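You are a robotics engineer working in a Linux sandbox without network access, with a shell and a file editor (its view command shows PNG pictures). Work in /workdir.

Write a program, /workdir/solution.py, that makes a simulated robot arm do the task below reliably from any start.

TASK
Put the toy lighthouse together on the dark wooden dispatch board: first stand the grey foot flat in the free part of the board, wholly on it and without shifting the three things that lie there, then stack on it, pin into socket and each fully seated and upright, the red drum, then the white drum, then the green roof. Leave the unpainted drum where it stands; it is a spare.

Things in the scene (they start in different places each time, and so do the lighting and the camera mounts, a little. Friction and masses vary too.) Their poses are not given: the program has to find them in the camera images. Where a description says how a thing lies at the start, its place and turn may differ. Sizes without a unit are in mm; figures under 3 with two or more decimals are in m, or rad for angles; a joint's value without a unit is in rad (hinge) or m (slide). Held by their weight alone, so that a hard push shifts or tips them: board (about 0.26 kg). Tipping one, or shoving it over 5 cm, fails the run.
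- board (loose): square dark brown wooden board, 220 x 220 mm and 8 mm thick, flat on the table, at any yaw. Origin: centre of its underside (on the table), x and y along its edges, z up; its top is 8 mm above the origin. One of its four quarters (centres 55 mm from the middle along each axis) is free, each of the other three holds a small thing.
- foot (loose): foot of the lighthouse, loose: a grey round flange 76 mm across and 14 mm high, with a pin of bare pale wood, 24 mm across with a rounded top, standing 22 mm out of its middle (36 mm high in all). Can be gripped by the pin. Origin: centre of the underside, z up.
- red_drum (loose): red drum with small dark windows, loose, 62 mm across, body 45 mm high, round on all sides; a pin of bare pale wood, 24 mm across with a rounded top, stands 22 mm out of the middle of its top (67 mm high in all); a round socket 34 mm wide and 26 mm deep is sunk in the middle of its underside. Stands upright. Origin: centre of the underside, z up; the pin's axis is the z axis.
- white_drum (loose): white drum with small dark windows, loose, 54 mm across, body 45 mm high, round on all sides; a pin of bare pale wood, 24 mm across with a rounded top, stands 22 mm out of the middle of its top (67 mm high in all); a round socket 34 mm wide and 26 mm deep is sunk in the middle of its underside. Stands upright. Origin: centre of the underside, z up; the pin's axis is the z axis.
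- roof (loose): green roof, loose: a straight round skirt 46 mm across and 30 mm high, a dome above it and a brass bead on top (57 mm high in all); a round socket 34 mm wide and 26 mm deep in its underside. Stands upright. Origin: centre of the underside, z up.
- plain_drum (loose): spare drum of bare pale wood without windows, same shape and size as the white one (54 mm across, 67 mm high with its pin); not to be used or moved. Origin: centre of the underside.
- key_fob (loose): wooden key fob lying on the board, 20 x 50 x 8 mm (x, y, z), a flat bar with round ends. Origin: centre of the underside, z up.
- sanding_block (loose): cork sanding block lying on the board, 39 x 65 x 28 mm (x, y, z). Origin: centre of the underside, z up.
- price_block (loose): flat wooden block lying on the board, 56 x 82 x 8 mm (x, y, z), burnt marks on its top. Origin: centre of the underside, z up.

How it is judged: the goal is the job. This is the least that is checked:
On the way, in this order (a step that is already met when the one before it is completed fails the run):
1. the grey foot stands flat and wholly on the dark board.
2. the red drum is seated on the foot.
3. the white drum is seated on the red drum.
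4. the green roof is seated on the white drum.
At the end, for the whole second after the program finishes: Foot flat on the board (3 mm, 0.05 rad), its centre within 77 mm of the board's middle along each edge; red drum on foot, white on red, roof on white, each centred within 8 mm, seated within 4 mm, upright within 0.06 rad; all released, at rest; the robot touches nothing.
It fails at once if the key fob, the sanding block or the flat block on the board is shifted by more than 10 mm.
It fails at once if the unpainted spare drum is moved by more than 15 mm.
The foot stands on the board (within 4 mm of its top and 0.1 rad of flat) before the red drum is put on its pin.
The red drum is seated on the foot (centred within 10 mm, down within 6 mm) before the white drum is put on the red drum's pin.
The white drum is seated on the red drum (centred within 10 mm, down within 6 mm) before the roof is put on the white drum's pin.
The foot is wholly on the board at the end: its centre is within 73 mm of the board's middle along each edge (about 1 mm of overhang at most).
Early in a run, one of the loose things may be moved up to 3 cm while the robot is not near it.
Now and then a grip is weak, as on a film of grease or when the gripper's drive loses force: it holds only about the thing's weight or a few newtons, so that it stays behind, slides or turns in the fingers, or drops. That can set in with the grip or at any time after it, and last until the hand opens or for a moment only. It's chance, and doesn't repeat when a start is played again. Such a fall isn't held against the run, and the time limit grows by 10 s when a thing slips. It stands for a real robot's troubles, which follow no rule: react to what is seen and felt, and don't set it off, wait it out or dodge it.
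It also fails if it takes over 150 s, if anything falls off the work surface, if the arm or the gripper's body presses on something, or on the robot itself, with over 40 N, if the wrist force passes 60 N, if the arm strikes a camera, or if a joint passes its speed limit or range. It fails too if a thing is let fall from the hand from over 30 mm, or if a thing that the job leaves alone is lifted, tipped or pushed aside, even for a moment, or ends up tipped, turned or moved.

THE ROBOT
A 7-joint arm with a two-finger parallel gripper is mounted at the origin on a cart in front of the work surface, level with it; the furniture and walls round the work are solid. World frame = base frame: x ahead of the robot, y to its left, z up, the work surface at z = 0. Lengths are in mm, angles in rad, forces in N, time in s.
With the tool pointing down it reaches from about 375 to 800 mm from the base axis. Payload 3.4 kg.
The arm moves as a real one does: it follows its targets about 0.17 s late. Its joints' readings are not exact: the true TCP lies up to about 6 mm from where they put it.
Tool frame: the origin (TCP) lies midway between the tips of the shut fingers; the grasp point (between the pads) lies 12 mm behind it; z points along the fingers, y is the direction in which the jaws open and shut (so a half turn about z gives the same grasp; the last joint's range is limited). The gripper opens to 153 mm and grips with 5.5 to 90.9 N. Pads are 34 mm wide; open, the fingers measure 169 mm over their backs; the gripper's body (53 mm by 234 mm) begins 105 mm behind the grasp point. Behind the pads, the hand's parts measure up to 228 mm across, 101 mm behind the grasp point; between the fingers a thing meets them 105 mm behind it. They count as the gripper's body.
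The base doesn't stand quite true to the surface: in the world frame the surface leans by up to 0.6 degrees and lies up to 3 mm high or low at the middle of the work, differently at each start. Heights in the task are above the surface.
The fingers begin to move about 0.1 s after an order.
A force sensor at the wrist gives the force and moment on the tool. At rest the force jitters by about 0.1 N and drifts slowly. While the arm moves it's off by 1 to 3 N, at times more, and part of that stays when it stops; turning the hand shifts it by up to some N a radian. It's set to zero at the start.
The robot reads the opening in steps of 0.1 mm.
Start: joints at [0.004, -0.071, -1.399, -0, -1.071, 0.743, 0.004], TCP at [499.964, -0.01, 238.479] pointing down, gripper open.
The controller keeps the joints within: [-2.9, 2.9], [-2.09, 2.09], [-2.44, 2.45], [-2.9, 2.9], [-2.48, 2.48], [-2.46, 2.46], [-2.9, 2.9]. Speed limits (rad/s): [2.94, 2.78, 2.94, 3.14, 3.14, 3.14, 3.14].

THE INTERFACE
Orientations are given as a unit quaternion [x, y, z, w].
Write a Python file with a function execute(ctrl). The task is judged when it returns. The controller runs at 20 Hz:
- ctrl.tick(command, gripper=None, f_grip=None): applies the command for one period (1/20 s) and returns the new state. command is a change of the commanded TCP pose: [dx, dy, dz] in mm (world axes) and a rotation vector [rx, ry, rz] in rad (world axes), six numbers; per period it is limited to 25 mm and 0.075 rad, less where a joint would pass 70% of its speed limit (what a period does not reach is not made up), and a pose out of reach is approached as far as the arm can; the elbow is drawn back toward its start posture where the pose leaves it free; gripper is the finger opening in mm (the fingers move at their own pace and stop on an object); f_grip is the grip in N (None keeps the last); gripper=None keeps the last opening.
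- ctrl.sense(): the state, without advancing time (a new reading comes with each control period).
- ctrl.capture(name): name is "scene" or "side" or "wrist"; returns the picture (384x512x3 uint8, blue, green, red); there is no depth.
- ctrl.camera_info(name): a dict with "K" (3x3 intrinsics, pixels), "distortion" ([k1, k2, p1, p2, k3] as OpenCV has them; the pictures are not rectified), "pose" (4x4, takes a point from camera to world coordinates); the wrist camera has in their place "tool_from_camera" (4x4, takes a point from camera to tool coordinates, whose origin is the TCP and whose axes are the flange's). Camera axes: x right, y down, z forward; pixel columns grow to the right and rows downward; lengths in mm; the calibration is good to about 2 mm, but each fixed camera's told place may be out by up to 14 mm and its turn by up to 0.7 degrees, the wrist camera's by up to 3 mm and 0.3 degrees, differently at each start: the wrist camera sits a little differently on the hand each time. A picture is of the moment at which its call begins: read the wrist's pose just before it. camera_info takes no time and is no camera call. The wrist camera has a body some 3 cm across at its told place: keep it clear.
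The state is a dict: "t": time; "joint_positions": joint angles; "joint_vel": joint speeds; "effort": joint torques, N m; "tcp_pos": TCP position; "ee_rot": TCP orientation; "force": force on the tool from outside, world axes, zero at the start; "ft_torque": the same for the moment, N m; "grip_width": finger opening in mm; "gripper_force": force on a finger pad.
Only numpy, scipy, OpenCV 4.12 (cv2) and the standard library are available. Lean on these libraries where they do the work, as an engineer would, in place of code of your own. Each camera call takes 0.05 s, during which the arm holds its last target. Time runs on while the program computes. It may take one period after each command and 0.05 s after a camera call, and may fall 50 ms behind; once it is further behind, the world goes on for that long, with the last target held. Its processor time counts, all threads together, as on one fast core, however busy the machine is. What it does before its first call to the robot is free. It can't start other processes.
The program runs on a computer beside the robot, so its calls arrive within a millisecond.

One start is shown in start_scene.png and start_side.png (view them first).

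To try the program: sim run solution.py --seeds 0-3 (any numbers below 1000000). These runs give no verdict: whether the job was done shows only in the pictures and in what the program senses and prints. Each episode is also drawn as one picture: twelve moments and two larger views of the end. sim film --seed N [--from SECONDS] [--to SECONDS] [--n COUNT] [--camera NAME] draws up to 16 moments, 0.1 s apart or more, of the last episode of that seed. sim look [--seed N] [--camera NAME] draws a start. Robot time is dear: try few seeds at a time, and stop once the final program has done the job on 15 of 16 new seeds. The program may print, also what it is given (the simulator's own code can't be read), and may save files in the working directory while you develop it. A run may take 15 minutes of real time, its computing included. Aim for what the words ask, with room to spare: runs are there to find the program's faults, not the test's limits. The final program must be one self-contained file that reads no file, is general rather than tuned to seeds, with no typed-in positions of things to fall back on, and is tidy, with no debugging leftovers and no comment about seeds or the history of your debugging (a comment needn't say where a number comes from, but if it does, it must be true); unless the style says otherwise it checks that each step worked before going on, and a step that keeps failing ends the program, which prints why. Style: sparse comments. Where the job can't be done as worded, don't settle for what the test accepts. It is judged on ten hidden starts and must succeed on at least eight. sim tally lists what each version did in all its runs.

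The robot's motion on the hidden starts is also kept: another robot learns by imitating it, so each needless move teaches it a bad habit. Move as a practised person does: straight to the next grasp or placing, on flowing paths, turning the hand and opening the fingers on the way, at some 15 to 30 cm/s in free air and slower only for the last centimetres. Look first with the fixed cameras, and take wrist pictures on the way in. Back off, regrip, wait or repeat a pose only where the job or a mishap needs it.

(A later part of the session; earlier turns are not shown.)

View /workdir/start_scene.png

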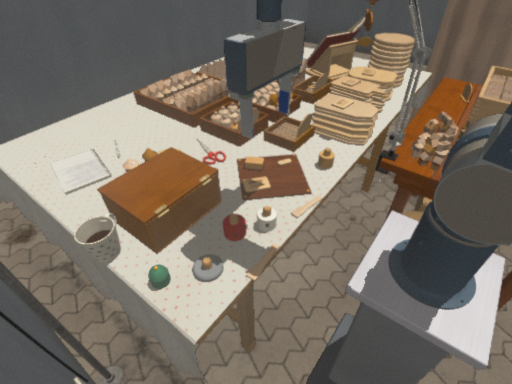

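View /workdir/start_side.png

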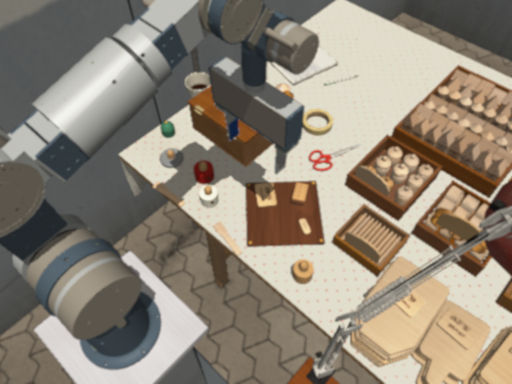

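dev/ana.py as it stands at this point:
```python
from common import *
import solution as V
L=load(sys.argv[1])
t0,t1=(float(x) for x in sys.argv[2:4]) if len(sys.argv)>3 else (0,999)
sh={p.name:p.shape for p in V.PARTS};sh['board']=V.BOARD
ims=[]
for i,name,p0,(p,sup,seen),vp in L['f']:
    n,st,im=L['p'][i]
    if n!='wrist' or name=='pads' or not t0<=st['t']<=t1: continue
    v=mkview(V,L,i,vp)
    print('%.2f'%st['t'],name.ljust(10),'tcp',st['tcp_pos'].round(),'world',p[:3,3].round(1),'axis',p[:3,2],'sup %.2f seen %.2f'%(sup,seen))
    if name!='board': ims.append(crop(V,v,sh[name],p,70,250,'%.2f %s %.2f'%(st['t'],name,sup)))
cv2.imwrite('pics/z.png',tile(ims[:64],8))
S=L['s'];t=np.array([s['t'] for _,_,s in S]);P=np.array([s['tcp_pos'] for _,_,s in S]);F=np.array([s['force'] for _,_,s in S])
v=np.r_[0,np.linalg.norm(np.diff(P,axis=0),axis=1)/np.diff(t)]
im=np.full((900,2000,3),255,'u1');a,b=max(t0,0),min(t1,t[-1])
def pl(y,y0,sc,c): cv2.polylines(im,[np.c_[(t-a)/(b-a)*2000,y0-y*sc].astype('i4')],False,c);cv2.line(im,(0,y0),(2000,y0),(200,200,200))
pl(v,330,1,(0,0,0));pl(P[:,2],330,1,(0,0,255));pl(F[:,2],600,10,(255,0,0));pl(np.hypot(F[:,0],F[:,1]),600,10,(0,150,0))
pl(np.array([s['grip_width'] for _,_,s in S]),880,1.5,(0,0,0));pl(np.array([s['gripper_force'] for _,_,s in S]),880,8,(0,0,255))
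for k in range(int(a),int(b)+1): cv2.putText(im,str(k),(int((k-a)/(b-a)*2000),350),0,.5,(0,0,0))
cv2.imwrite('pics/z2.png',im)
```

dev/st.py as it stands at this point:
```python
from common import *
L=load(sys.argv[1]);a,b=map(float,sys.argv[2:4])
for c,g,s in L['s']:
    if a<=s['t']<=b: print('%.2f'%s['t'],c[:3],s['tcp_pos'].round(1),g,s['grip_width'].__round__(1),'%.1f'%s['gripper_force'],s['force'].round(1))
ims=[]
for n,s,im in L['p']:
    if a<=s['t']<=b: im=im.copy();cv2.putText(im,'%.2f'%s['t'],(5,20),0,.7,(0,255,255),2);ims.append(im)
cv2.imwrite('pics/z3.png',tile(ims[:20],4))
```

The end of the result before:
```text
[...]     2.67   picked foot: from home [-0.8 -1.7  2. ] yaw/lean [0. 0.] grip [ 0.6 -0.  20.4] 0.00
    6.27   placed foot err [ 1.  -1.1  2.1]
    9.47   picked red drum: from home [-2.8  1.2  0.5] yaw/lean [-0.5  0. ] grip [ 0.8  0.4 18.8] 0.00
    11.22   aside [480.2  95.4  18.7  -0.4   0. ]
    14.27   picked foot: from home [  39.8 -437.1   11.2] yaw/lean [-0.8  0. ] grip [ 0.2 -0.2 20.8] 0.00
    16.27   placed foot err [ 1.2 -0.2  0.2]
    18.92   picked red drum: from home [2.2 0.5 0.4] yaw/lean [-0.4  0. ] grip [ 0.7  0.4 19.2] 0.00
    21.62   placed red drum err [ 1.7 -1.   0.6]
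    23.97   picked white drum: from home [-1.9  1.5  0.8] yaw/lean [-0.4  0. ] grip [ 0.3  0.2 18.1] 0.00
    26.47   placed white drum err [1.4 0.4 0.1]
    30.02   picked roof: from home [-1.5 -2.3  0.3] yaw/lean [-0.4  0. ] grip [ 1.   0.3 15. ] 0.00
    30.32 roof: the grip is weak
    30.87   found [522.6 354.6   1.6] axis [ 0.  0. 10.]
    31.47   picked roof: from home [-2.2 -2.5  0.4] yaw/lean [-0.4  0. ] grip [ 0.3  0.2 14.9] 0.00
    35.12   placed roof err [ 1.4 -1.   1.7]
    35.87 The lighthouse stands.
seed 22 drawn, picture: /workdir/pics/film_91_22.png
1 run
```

```bash
cd /workdir && python3 dev/ana.py 2726 >/dev/null; python3 -m pyflakes solution.py 2>&1 | head; awk 'length>120{print FILENAME": "FNR": "length}' solution.py; python3 - <<'E'
import ast,re,collections
s=open('solution.py').read();t=ast.parse(s)
names=[n.name for n in ast.walk(t) if isinstance(n,(ast.FunctionDef,ast.ClassDef))]+[x.id for n in t.body if isinstance(n,ast.Assign) for tt in n.targets for x in ast.walk(tt) if isinstance(x,ast.Name)]+[a.name for n in t.body if isinstance(n,ast.ImportFrom) for a in n.names]
print([n for n in names if len(re.findall(r'\b%s\b'%n,s))<2])
print([a for a in set(re.findall(r'self\.(\w+)',s)) if len(re.findall(r'\.%s\b|def %s\b'%(a,a),s))<2])
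E
grep -n '#' solution.py
```

View /workdir/pics/z2.png

```text
['execute']
[]
20:TALLEST = 135.0  # height given to clutter that no camera sees over
22:SEARCH_SPAN = 38.0  # how far from its last known place a thing is sought
25:TRAVEL = np.array([1, 1, 1, 200, 260])  # mm of travel that a unit of each target coordinate counts as
74:# ---------------------------------------------------------------- shapes and colours
76:# A shape is a list of convex solids, each a cloud of points with a colour.
116:# What the hand hides from the wrist camera and from the fixed cameras, in the tool frame.
149:# ---------------------------------------------------------------- fitting shapes to pictures
257:        edge *= 1 - likeness("brown", outside)  # shadows draw edges across it
350:# ---------------------------------------------------------------- surveying the bench
402:        # The things are yellower than the board, in shadow and in glare alike.
465:# ---------------------------------------------------------------- planning moves
525:        # The gate is the moment at which the hand is about to go down among things.
571:    # The further the hand leans toward a toppled part's top now, the less it must lean to stand it up.
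579:# ---------------------------------------------------------------- the arm
660:                # A picture holds the arm for a period, which the periods on either side make up.
682:            # Brake without sinking any further, and rise from a part that has fallen under the fingers.
702:# ---------------------------------------------------------------- what is where
719:        # The fixed cameras are shifted to agree with the wrist camera on where the board lies.
818:# ---------------------------------------------------------------- the job
824:        self.grip = None  # the held part's pose in the tool frame
883:            # Only a view from straight above shows the size, and so the height, well enough.
941:            # In a weak grip the part slides up the pads without the touch being felt.
```

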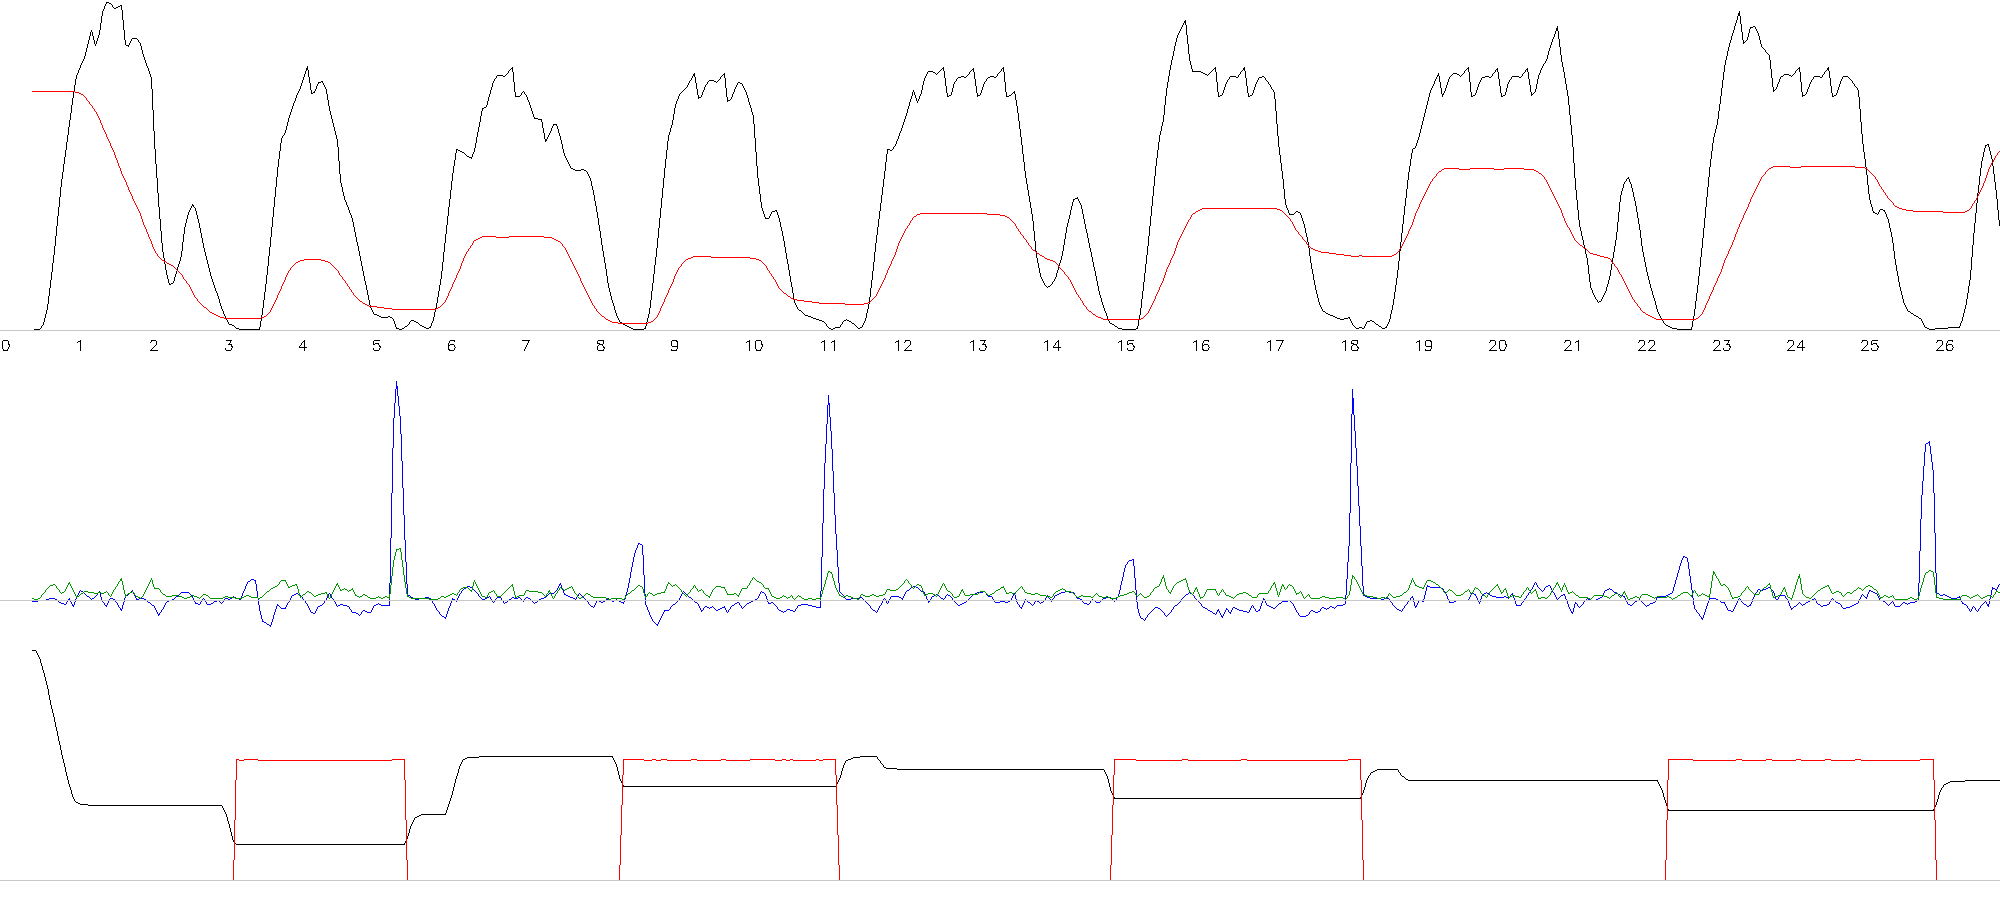

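```bash
cd /workdir && python3 dev/ana.py 2726 0 3.1; python3 dev/ana.py 2726 11.5 15; python3 dev/ana.py 2726 18.6 22.3; python3 dev/st.py 2726 19.5 22.3 | head -70
```

View /workdir/pics/z3.png

```text
0.10 board      tcp [500.   0. 238.] world [533.5 -82.7  -9.2] axis [0. 0. 1.] sup 1.00 seen 0.93
0.10 board      tcp [500.   0. 238.] world [525.2 -77.1   0. ] axis [0. 0. 1.] sup 0.49 seen 1.00
0.10 board      tcp [500.   0. 238.] world [534.  -80.8   0. ] axis [0. 0. 1.] sup 0.59 seen 0.91
0.73 foot       tcp [499.  -7. 239.] world [ 439.8 -322.5    0. ] axis [0. 0. 1.] sup 0.97 seen 0.91
1.13 foot       tcp [483. -91. 234.] world [ 438.7 -322.4    0. ] axis [0. 0. 1.] sup 0.83 seen 1.00
1.53 foot       tcp [ 464. -198.  176.] world [ 440.7 -319.7    0. ] axis [0. 0. 1.] sup 0.85 seen 1.00
1.93 foot       tcp [ 446. -291.  106.] world [ 440.9 -318.7   -6.5] axis [0. 0. 1.] sup 0.58 seen 0.81
2.33 foot       tcp [ 442. -317.   63.] world [ 443.  -316.4   -0.4] axis [0. 0. 1.] sup 0.96 seen 0.84
13.78 white drum tcp [410. 242.  90.] world [413.  250.6  -2.1] axis [0. 0. 1.] sup 0.70 seen 1.00
14.18 white drum tcp [412. 250.  67.] world [414.1 249.2   0. ] axis [0. 0. 1.] sup 0.69 seen 1.00
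21.23 roof       tcp [448. 346.  85.] world [447.  357.2   3.7] axis [0. 0. 1.] sup 1.00 seen 1.00
21.63 roof       tcp [449. 355.  71.] world [447.4 357.    4.9] axis [0. 0. 1.] sup 1.00 seen 1.00
19.53 [-1.38 12.42  0.  ] [494.3 -45.2 161.5] 66 66.1 0.0 [ 0.7  0.3 -0.2]
19.58 [-1.38 12.42  0.  ] [492.5 -32.5 161.2] 66 66.1 0.0 [-0.3  0.3 -0. ]
19.63 [-2.07 18.64  0.  ] [490.8 -19.9 161. ] 66 66.1 0.0 [ 0.4 -0.2 -0. ]
19.73 [-2.07 18.64  0.  ] [487.9   6.2 161. ] 66 66.1 0.0 [-0.5  0.9 -0. ]
19.78 [-1.38 12.42  0.  ] [486.5  17.8 161. ] 66 66.1 0.0 [-0.2 -0.5  0.6]
19.83 [-1.38 12.42  0.  ] [485.2  29.5 161.1] 66 66.1 0.0 [-0.6 -1.1  0.5]
19.88 [-1.38 12.42  0.  ] [483.9  41.8 161.1] 66 66.1 0.0 [-0.9 -0.2 -0.3]
19.93 [-1.38 12.42  0.  ] [482.5  54.4 161.1] 66 66.1 0.0 [-0.4 -0.3  0.6]
19.98 [-1.38 12.42  0.  ] [480.9  67.  161.1] 66 66.1 0.0 [ 0.2 -0.2  0.8]
20.03 [-2.07 18.64  0.  ] [479.2  79.5 161. ] 66 66.1 0.0 [ 0.2 -0.8  0.5]
20.13 [-2.07 18.64  0.  ] [476.2 105.5 160.9] 66 66.1 0.0 [0.2 1.5 0.2]
20.18 [-1.38 12.42  0.  ] [474.9 117.  161. ] 66 66.1 0.0 [ 0.4 -0.5  0.3]
20.23 [-1.38 12.42  0.  ] [473.5 128.7 161. ] 66 66.1 0.0 [ 0.6 -1.   0.3]
20.28 [-1.38 12.42  0.  ] [472.1 141.  161. ] 66 66.1 0.0 [ 0.2 -0.1  0.1]
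20.33 [-1.38 12.42  0.  ] [470.8 153.6 161. ] 66 66.1 0.0 [0.  0.5 0.6]
20.38 [-1.38 12.42 -0.03] [469.3 166.2 161.1] 66 66.1 0.0 [ 0.2  0.3 -0.6]
20.43 [-2.07 18.64 -0.79] [467.9 178.7 161.1] 66 66.1 0.0 [-0.1 -0.2 -0.6]
20.53 [-2.07 18.64 -2.97] [465.1 204.8 160.9] 66 66.1 0.0 [-0.1  1.3  0.5]
20.58 [-1.38 12.42 -3.66] [464.  216.5 160.5] 66 66.1 0.0 [ 0.3 -0.5  1.1]
20.63 [-1.38 12.42 -5.17] [462.9 228.3 159.5] 66 66.1 0.0 [ 0.5 -0.9  1.8]
20.68 [-1.38 12.42 -6.55] [461.9 240.8 157.5] 66 66.1 0.0 [-0.1  0.1  1.3]
20.73 [-1.38 12.42 -7.68] [460.7 253.5 154.2] 66 66.1 0.0 [-0.  -0.3  0.9]
20.78 [-1.37 12.34 -8.44] [459.1 266.  149.5] 66 66.1 0.0 [-0.2 -0.1  1.4]
20.83 [ -1.93  17.39 -13.1 ] [457.6 278.6 143.4] 66 66.1 0.0 [ 0.4 -0.2  1.5]
20.93 [ -1.58  14.27 -13.12] [454.5 304.1 127.3] 66 66.1 0.0 [0.6 1.7 0.1]
20.98 [-0.57  5.16 -6.12] [452.4 314.5 118.9] 66 66.1 0.0 [0.8 0.4 0.5]
21.03 [-0.38  3.44 -4.9 ] [451.  324.1 110.7] 66 66.1 0.0 [0.9 1.5 0.5]
21.08 [-0.25  2.27 -3.92] [449.9 332.4 102.8] 66 66.1 0.0 [ 0.   0.7 -0.5]
21.13 [-0.16  1.46 -3.14] [448.9 338.7  95.7] 66 66.1 0.0 [-0.6  0.5 -1.4]
21.18 [-0.12  1.09 -2.51] [448.4 343.   89.9] 66 66.1 0.0 [-0.5  0.2 -0.2]
21.23 [-0.11  0.98 -3.01] [448.4 345.8  85.4] 66 66.1 0.0 [ 0.2  0.2 -0.8]
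21.33 [-0.26  1.07 -1.71] [449.1 348.6  79.1] 66 66.1 0.0 [-0.1 -0.2  0.2]
21.38 [-0.52  1.4   0.04] [449.2 349.1  77. ] 66 66.1 0.0 [-0.   0.  -0.1]
21.43 [-0.62  1.53  0.48] [449.3 349.8  75.4] 66 66.1 0.0 [ 0.4  0.1 -0. ]
21.48 [-0.45  1.39 -1.7 ] [449.1 350.7  74.4] 66 66.1 0.0 [ 0.3 -0.2  0.2]
21.53 [-0.16  0.84 -4.06] [448.6 351.9  73.6] 66 66.1 0.0 [ 0.3 -0.3  0.2]
21.58 [-0.05  0.44 -5.91] [448.4 353.5  72.7] 66 66.1 0.0 [ 0.1 -0.4  0.9]
21.63 [ -0.02   0.15 -10.99] [448.6 355.5  71.1] 66 66.1 0.0 [-0.1 -0.   1.1]
21.73 [  0.24  -0.16 -10.51] [449.5 358.4  62.4] 66 66.1 0.0 [0.6 0.5 0.6]
21.78 [ 0.14 -0.09 -6.22] [448.5 358.1  55.8] 66 66.1 0.0 [0.1 0.3 0.5]
21.83 [ 0.   -0.   -5.87] [447.8 357.6  48.5] 66 66.1 0.0 [-0.4  0.7  0.3]
21.88 [ 0.    0.   -5.02] [447.1 357.   40.9] 66 66.1 0.0 [-0.   0.1 -0.5]
21.93 [ 0.    0.   -4.15] [446.4 356.4  33.7] 66 66.1 0.0 [ 0.2  0.1 -0.5]
21.98 [ 0.    0.   -3.31] [445.9 356.   27.4] 66 66.1 0.0 [ 0.1 -0.3 -0.1]
22.03 [ 0.    0.   -2.46] [445.8 355.9  22.2] 66 66.1 0.0 [ 0.1 -0.1  0. ]
22.08 [ 0.    0.   -1.73] [445.9 356.   18.2] 66 66.1 0.0 [ 0.6 -0.1 -0.3]
22.13 [ 0.   0.  -1.1] [446.3 356.3  15.2] 66 66.1 0.0 [ 0.3 -0.4 -0.6]
22.18 [ 0.    0.   -0.58] [446.7 356.5  13.1] 66 66.1 0.0 [-0.1 -0.4 -0.4]
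22.23 [0. 0. 0.] [447.  356.8  11.6] 36 66.1 0.0 [-0.1 -0.  -0.3]
22.28 [0. 0. 0.] [447.3 357.   10.7] 36 66.1 0.0 [ 0.3 -0.2  0.3]
```

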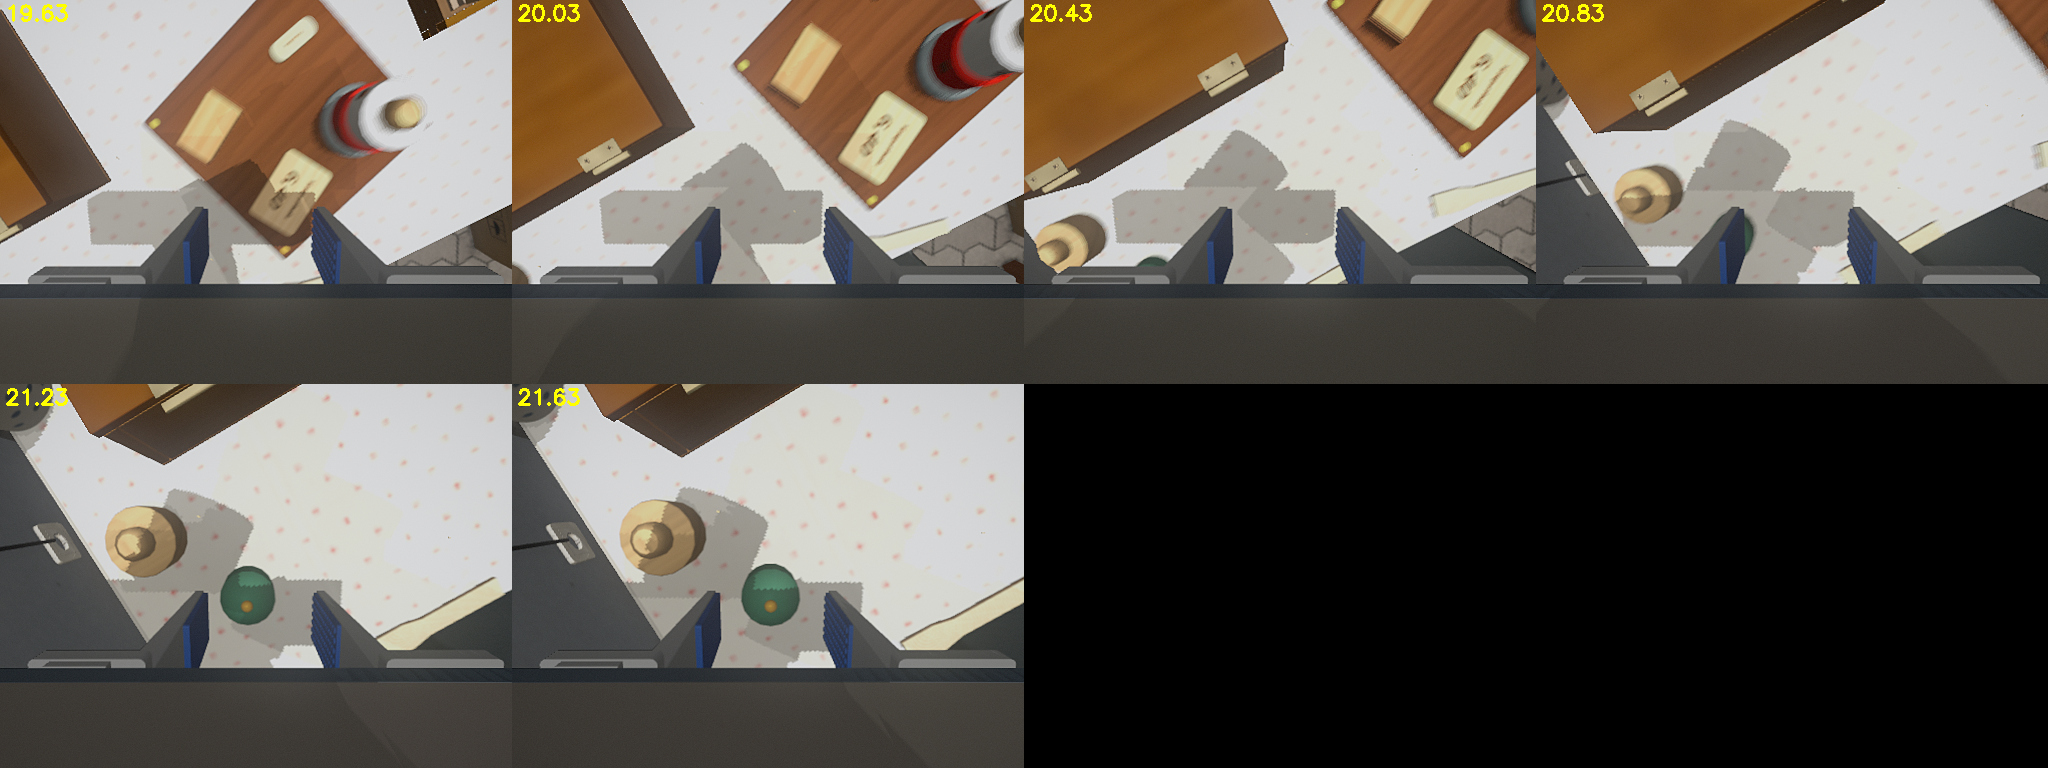

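```bash
cd /workdir && md5sum solution.py && sim run solution.py --seeds 200-207 | cut -c1-200; sim tally | tail -2
```

```text
1f44bfc555f65804101cfab96071c81c  solution.py
seed 200: ran (28.84 s, 0.24 s of it while the program computed)
  peaks (forces smoothed over 0.04 s; joint_speed as a share of its limit): {'wrist_N': 18.95, 'joint_speed': 0.42}
  printed:
    The lighthouse stands.
seed 201: ran (25.33 s, 0.23 s of it while the program computed)
  peaks (forces smoothed over 0.04 s; joint_speed as a share of its limit): {'wrist_N': 17.03, 'joint_speed': 0.25}
  printed:
    The lighthouse stands.
seed 202: ran (24.59 s, 0.24 s of it while the program computed)
  peaks (forces smoothed over 0.04 s; joint_speed as a share of its limit): {'wrist_N': 18.19, 'joint_speed': 0.2}
  printed:
    The lighthouse stands.
seed 203: ran (26.34 s, 0.24 s of it while the program computed)
  peaks (forces smoothed over 0.04 s; joint_speed as a share of its limit): {'wrist_N': 16.86, 'joint_speed': 0.21}
  printed:
    The lighthouse stands.
seed 204: ran (30.08 s, 0.23 s of it while the program computed)
  peaks (forces smoothed over 0.04 s; joint_speed as a share of its limit): {'wrist_N': 16.45, 'joint_speed': 0.2}
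  printed:
    foot: the grip is weak
    The lighthouse stands.
seed 205: ran (27.6 s, 0.2 s of it while the program computed)
  peaks (forces smoothed over 0.04 s; joint_speed as a share of its limit): {'wrist_N': 15.49, 'joint_speed': 0.2}
  printed:
    The lighthouse stands.
seed 206: ran (25.81 s, 0.21 s of it while the program computed)
  peaks (forces smoothed over 0.04 s; joint_speed as a share of its limit): {'wrist_N': 15.93, 'joint_speed': 0.22}
  printed:
    The lighthouse stands.
seed 207: ran (23.18 s, 0.23 s of it while the program computed)
  peaks (forces smoothed over 0.04 s; joint_speed as a share of its limit): {'wrist_N': 18.02, 'joint_speed': 0.22}
  printed:
    The lighthouse stands.
seed 200 drawn, picture: /workdir/pics/film_99_200.png
seed 201 drawn, picture: /workdir/pics/film_99_201.png
seed 202 drawn, picture: /workdir/pics/film_99_202.png
seed 203 drawn, picture: /workdir/pics/film_99_203.png
seed 204 drawn, picture: /workdir/pics/film_99_204.png
seed 205 drawn, picture: /workdir/pics/film_99_205.png
seed 206 drawn, picture: /workdir/pics/film_99_206.png
seed 207 drawn, picture: /workdir/pics/film_99_207.png
8 run
version 10, dev/rec.py: 1 runs, on seeds 22; peak wrist force 18 N, highest fall 0 mm, largest shift of a thing to be left alone 0 mm
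version 11, solution.py as it stands: 8 runs, on seeds 200-207; peak wrist force 19 N, highest fall 1 mm, largest shift of a thing to be left alone 0 mm
```

```bash
cd /workdir && sim run solution.py --seeds 208-215 | cut -c1-200; sim tally | tail -1; python3 - <<'E'
import cv2,numpy as np,glob
for name,rng in (('a',range(200,208)),('b',range(208,216))):
    ims=[]
    for s in rng:
        im=cv2.imread(sorted(glob.glob('pics/film_*_%d.png'%s))[-1])[675:].copy()
        im=np.hstack([im[:340,60:560],im[110:450,720:1120]])
        cv2.putText(im,str(s),(5,30),0,1,(255,0,255),2);ims.append(im)
    cv2.imwrite('pics/end_%s.png'%name,np.vstack([np.hstack(ims[i:i+2]) for i in range(0,8,2)]))
E
```

View /workdir/pics/end_a.png

View /workdir/pics/end_b.png

```text
seed 208: ran (25.07 s, 0.22 s of it while the program computed)
  peaks (forces smoothed over 0.04 s; joint_speed as a share of its limit): {'wrist_N': 17.19, 'joint_speed': 0.27}
  printed:
    The lighthouse stands.
seed 209: ran (25.38 s, 0.23 s of it while the program computed)
  peaks (forces smoothed over 0.04 s; joint_speed as a share of its limit): {'wrist_N': 18.92, 'joint_speed': 0.19}
  printed:
    The lighthouse stands.
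seed 210: ran (25.03 s, 0.23 s of it while the program computed)
  peaks (forces smoothed over 0.04 s; joint_speed as a share of its limit): {'wrist_N': 18.76, 'joint_speed': 0.27}
  printed:
    The lighthouse stands.
seed 211: ran (28.47 s, 0.23 s of it while the program computed)
  peaks (forces smoothed over 0.04 s; joint_speed as a share of its limit): {'wrist_N': 17.64, 'joint_speed': 0.19}
  printed:
    foot: the grip is weak
    white drum: the grip is weak
    white drum: the grip is weak
    The lighthouse stands.
seed 212: ran (27.23 s, 0.23 s of it while the program computed)
  peaks (forces smoothed over 0.04 s; joint_speed as a share of its limit): {'wrist_N': 21.33, 'joint_speed': 0.28}
  printed:
    The lighthouse stands.
seed 213: ran (26.95 s, 0.2 s of it while the program computed)
  peaks (forces smoothed over 0.04 s; joint_speed as a share of its limit): {'wrist_N': 16.83, 'joint_speed': 0.19}
  printed:
    The lighthouse stands.
seed 214: ran (26.27 s, 0.23 s of it while the program computed)
  peaks (forces smoothed over 0.04 s; joint_speed as a share of its limit): {'wrist_N': 20.37, 'joint_speed': 0.22}
  printed:
    The lighthouse stands.
seed 215: ran (26.27 s, 0.23 s of it while the program computed)
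  peaks (forces smoothed over 0.04 s; joint_speed as a share of its limit): {'wrist_N': 17.47, 'joint_speed': 0.27}
  printed:
    The lighthouse stands.
seed 208 drawn, picture: /workdir/pics/film_107_208.png
seed 209 drawn, picture: /workdir/pics/film_107_209.png
seed 210 drawn, picture: /workdir/pics/film_107_210.png
seed 211 drawn, picture: /workdir/pics/film_107_211.png
seed 212 drawn, picture: /workdir/pics/film_107_212.png
seed 213 drawn, picture: /workdir/pics/film_107_213.png
seed 214 drawn, picture: /workdir/pics/film_107_214.png
seed 215 drawn, picture: /workdir/pics/film_107_215.png
8 run
version 11, solution.py as it stands: 16 runs, on seeds 200-215; peak wrist force 21 N, highest fall 1 mm, largest shift of a thing to be left alone 0 mm
```

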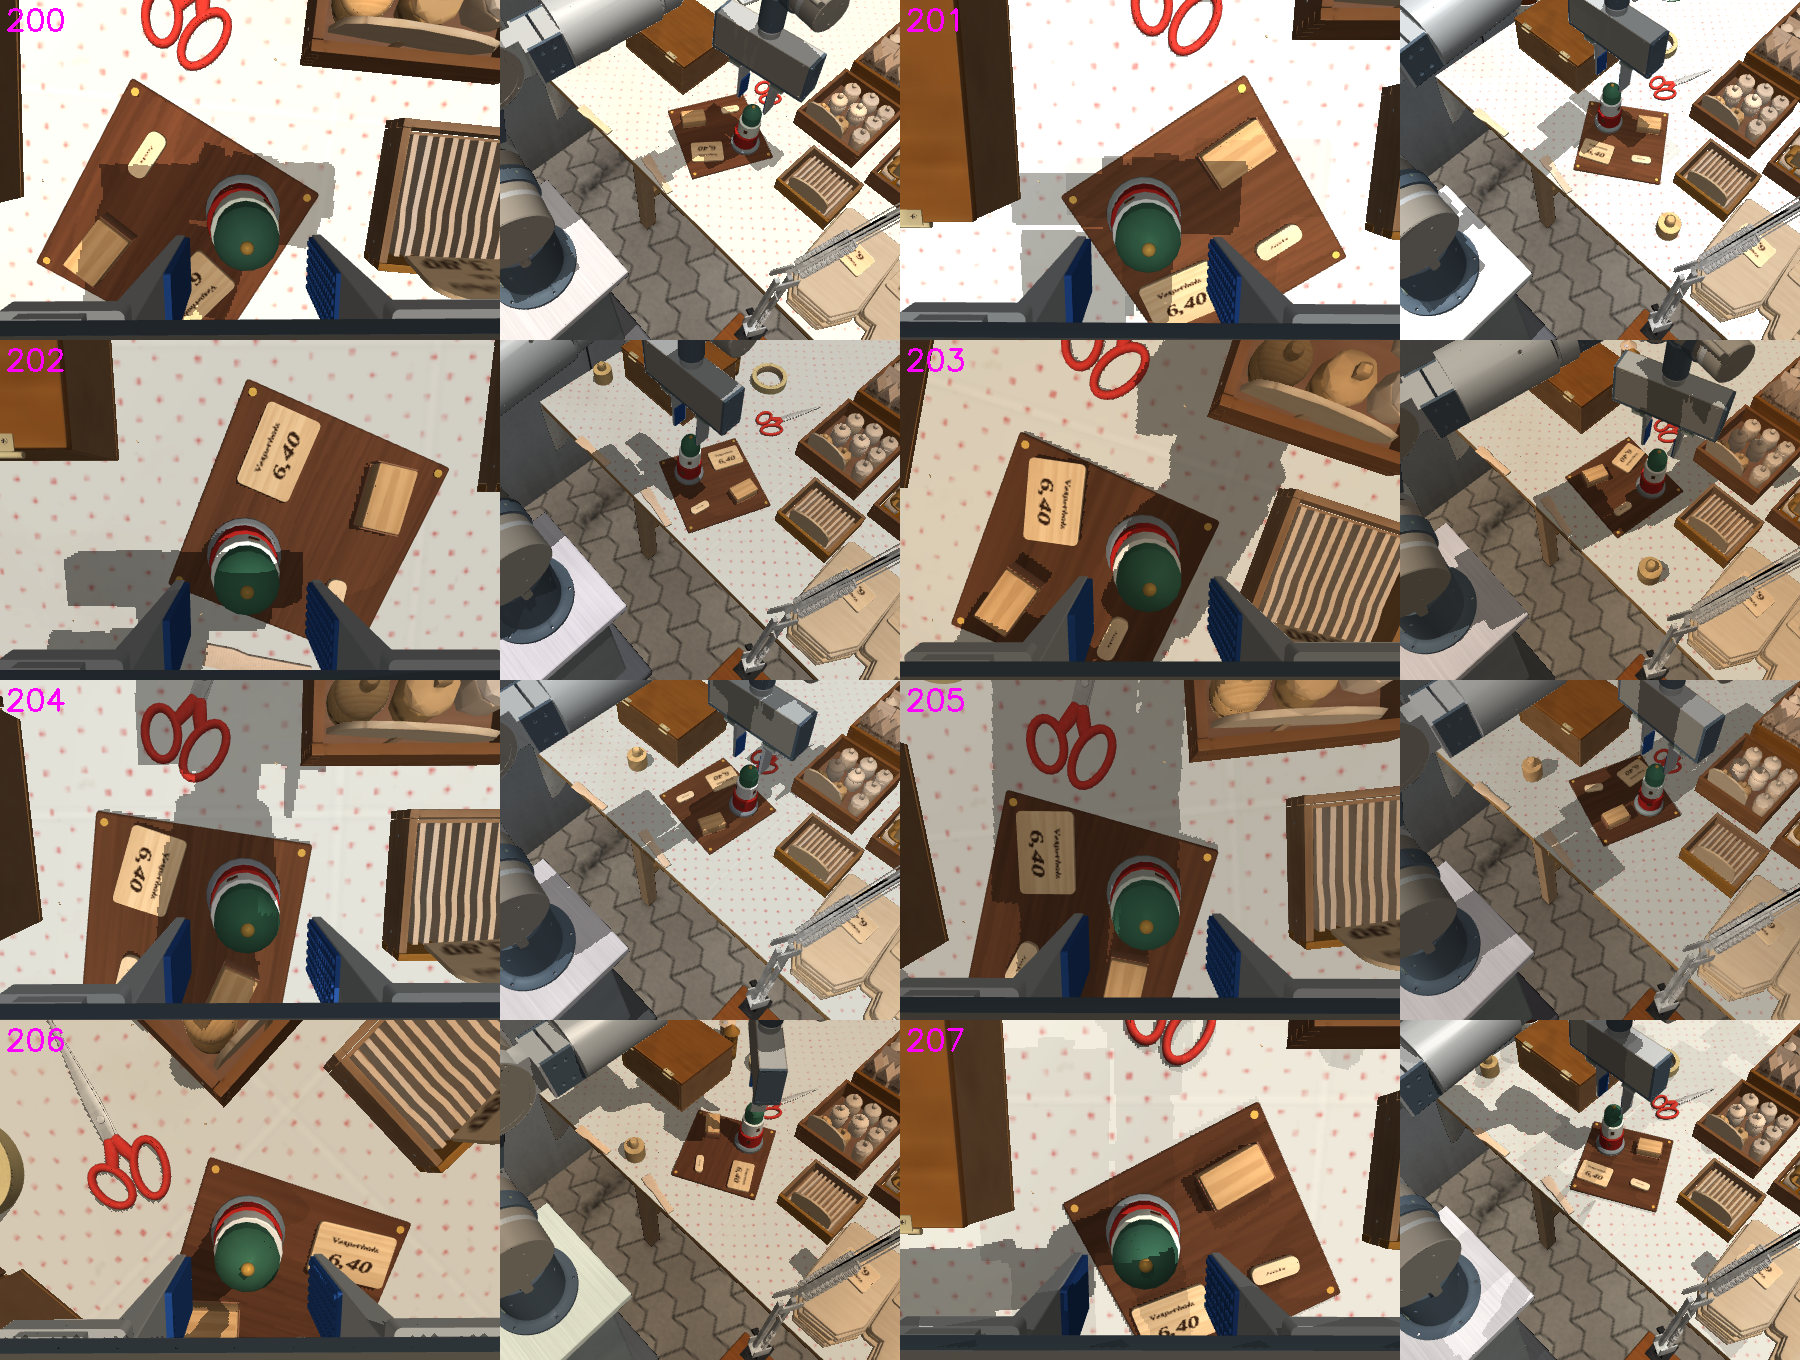

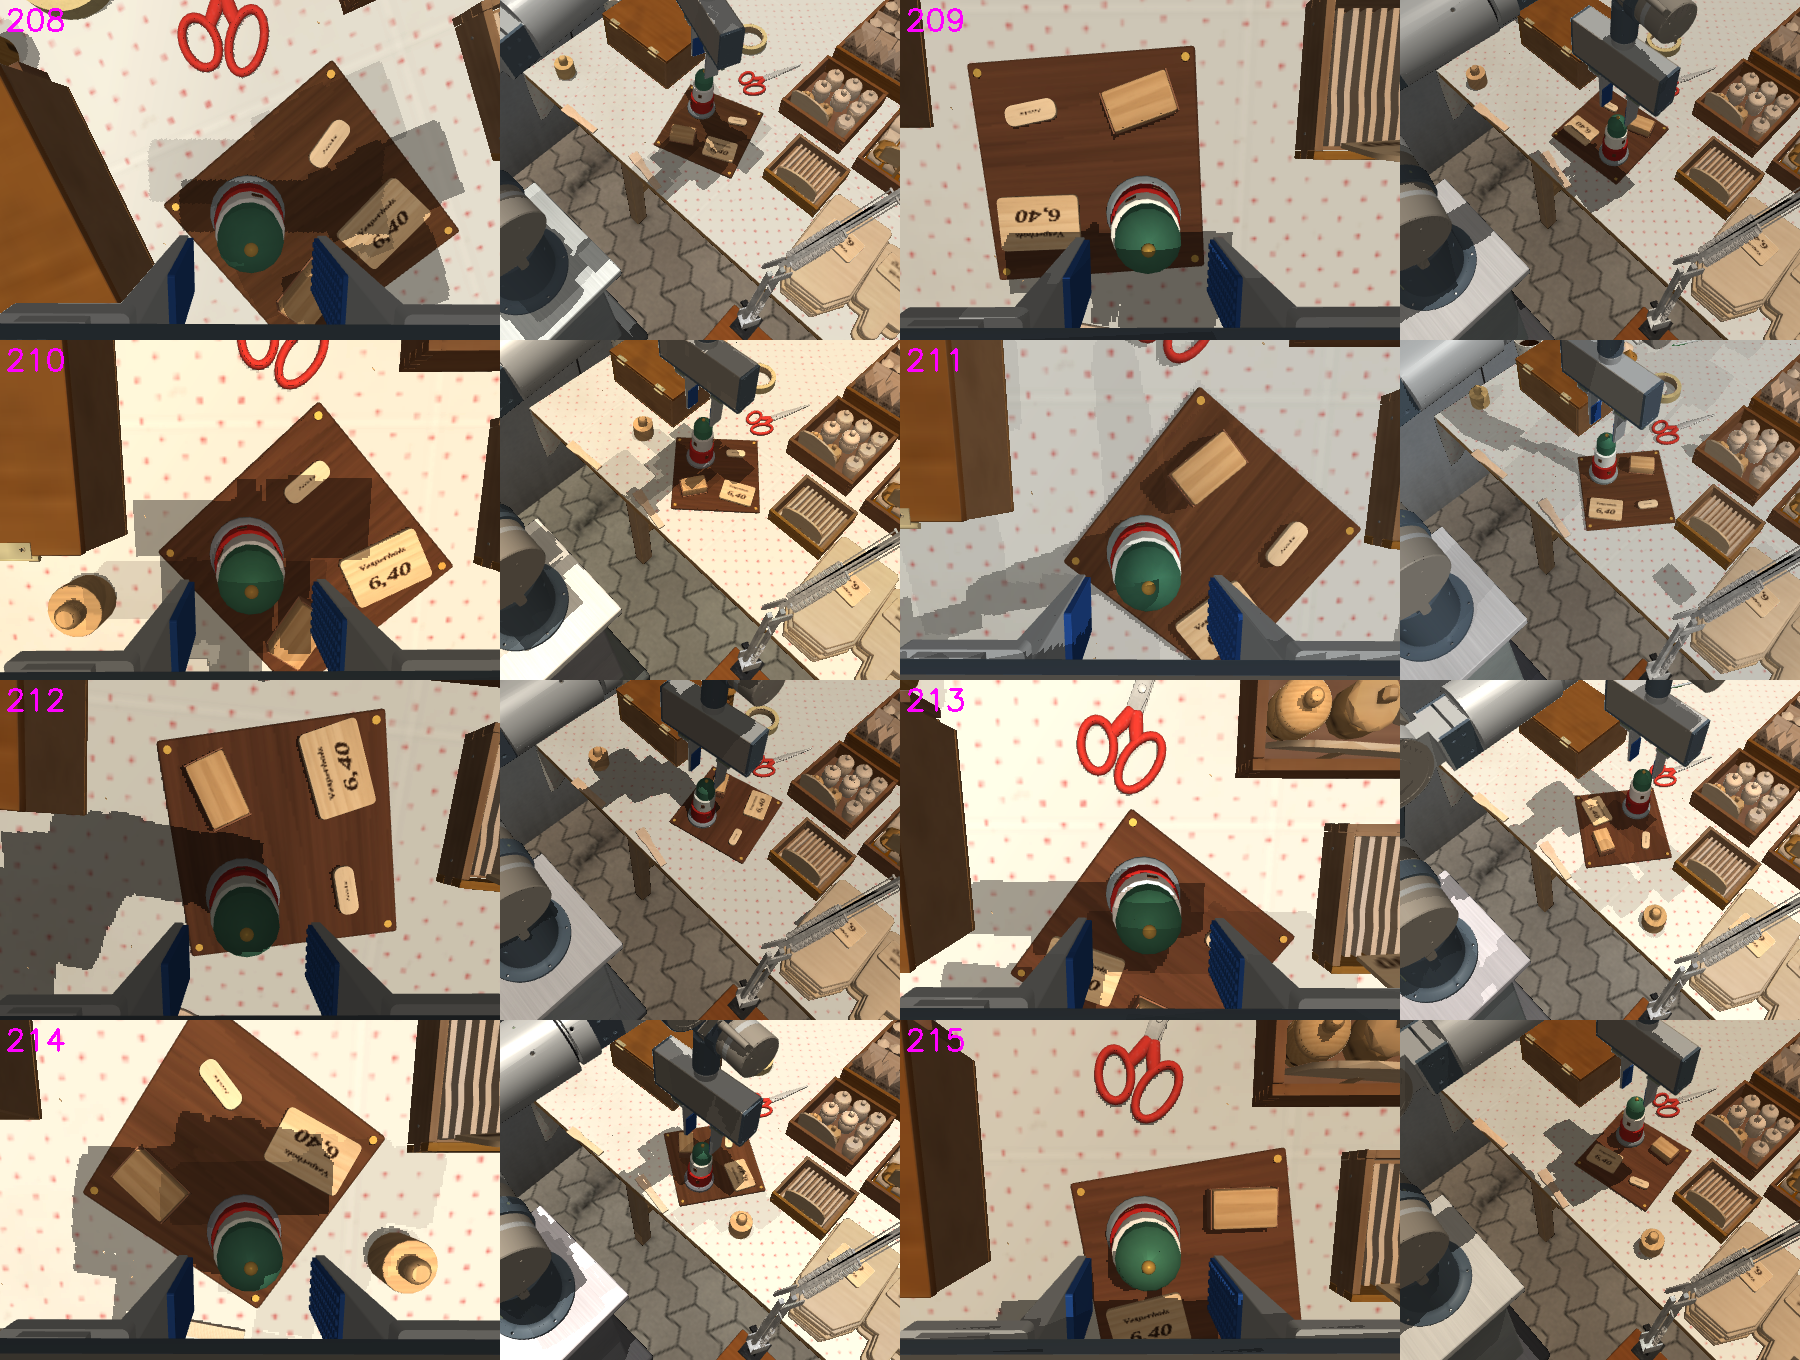

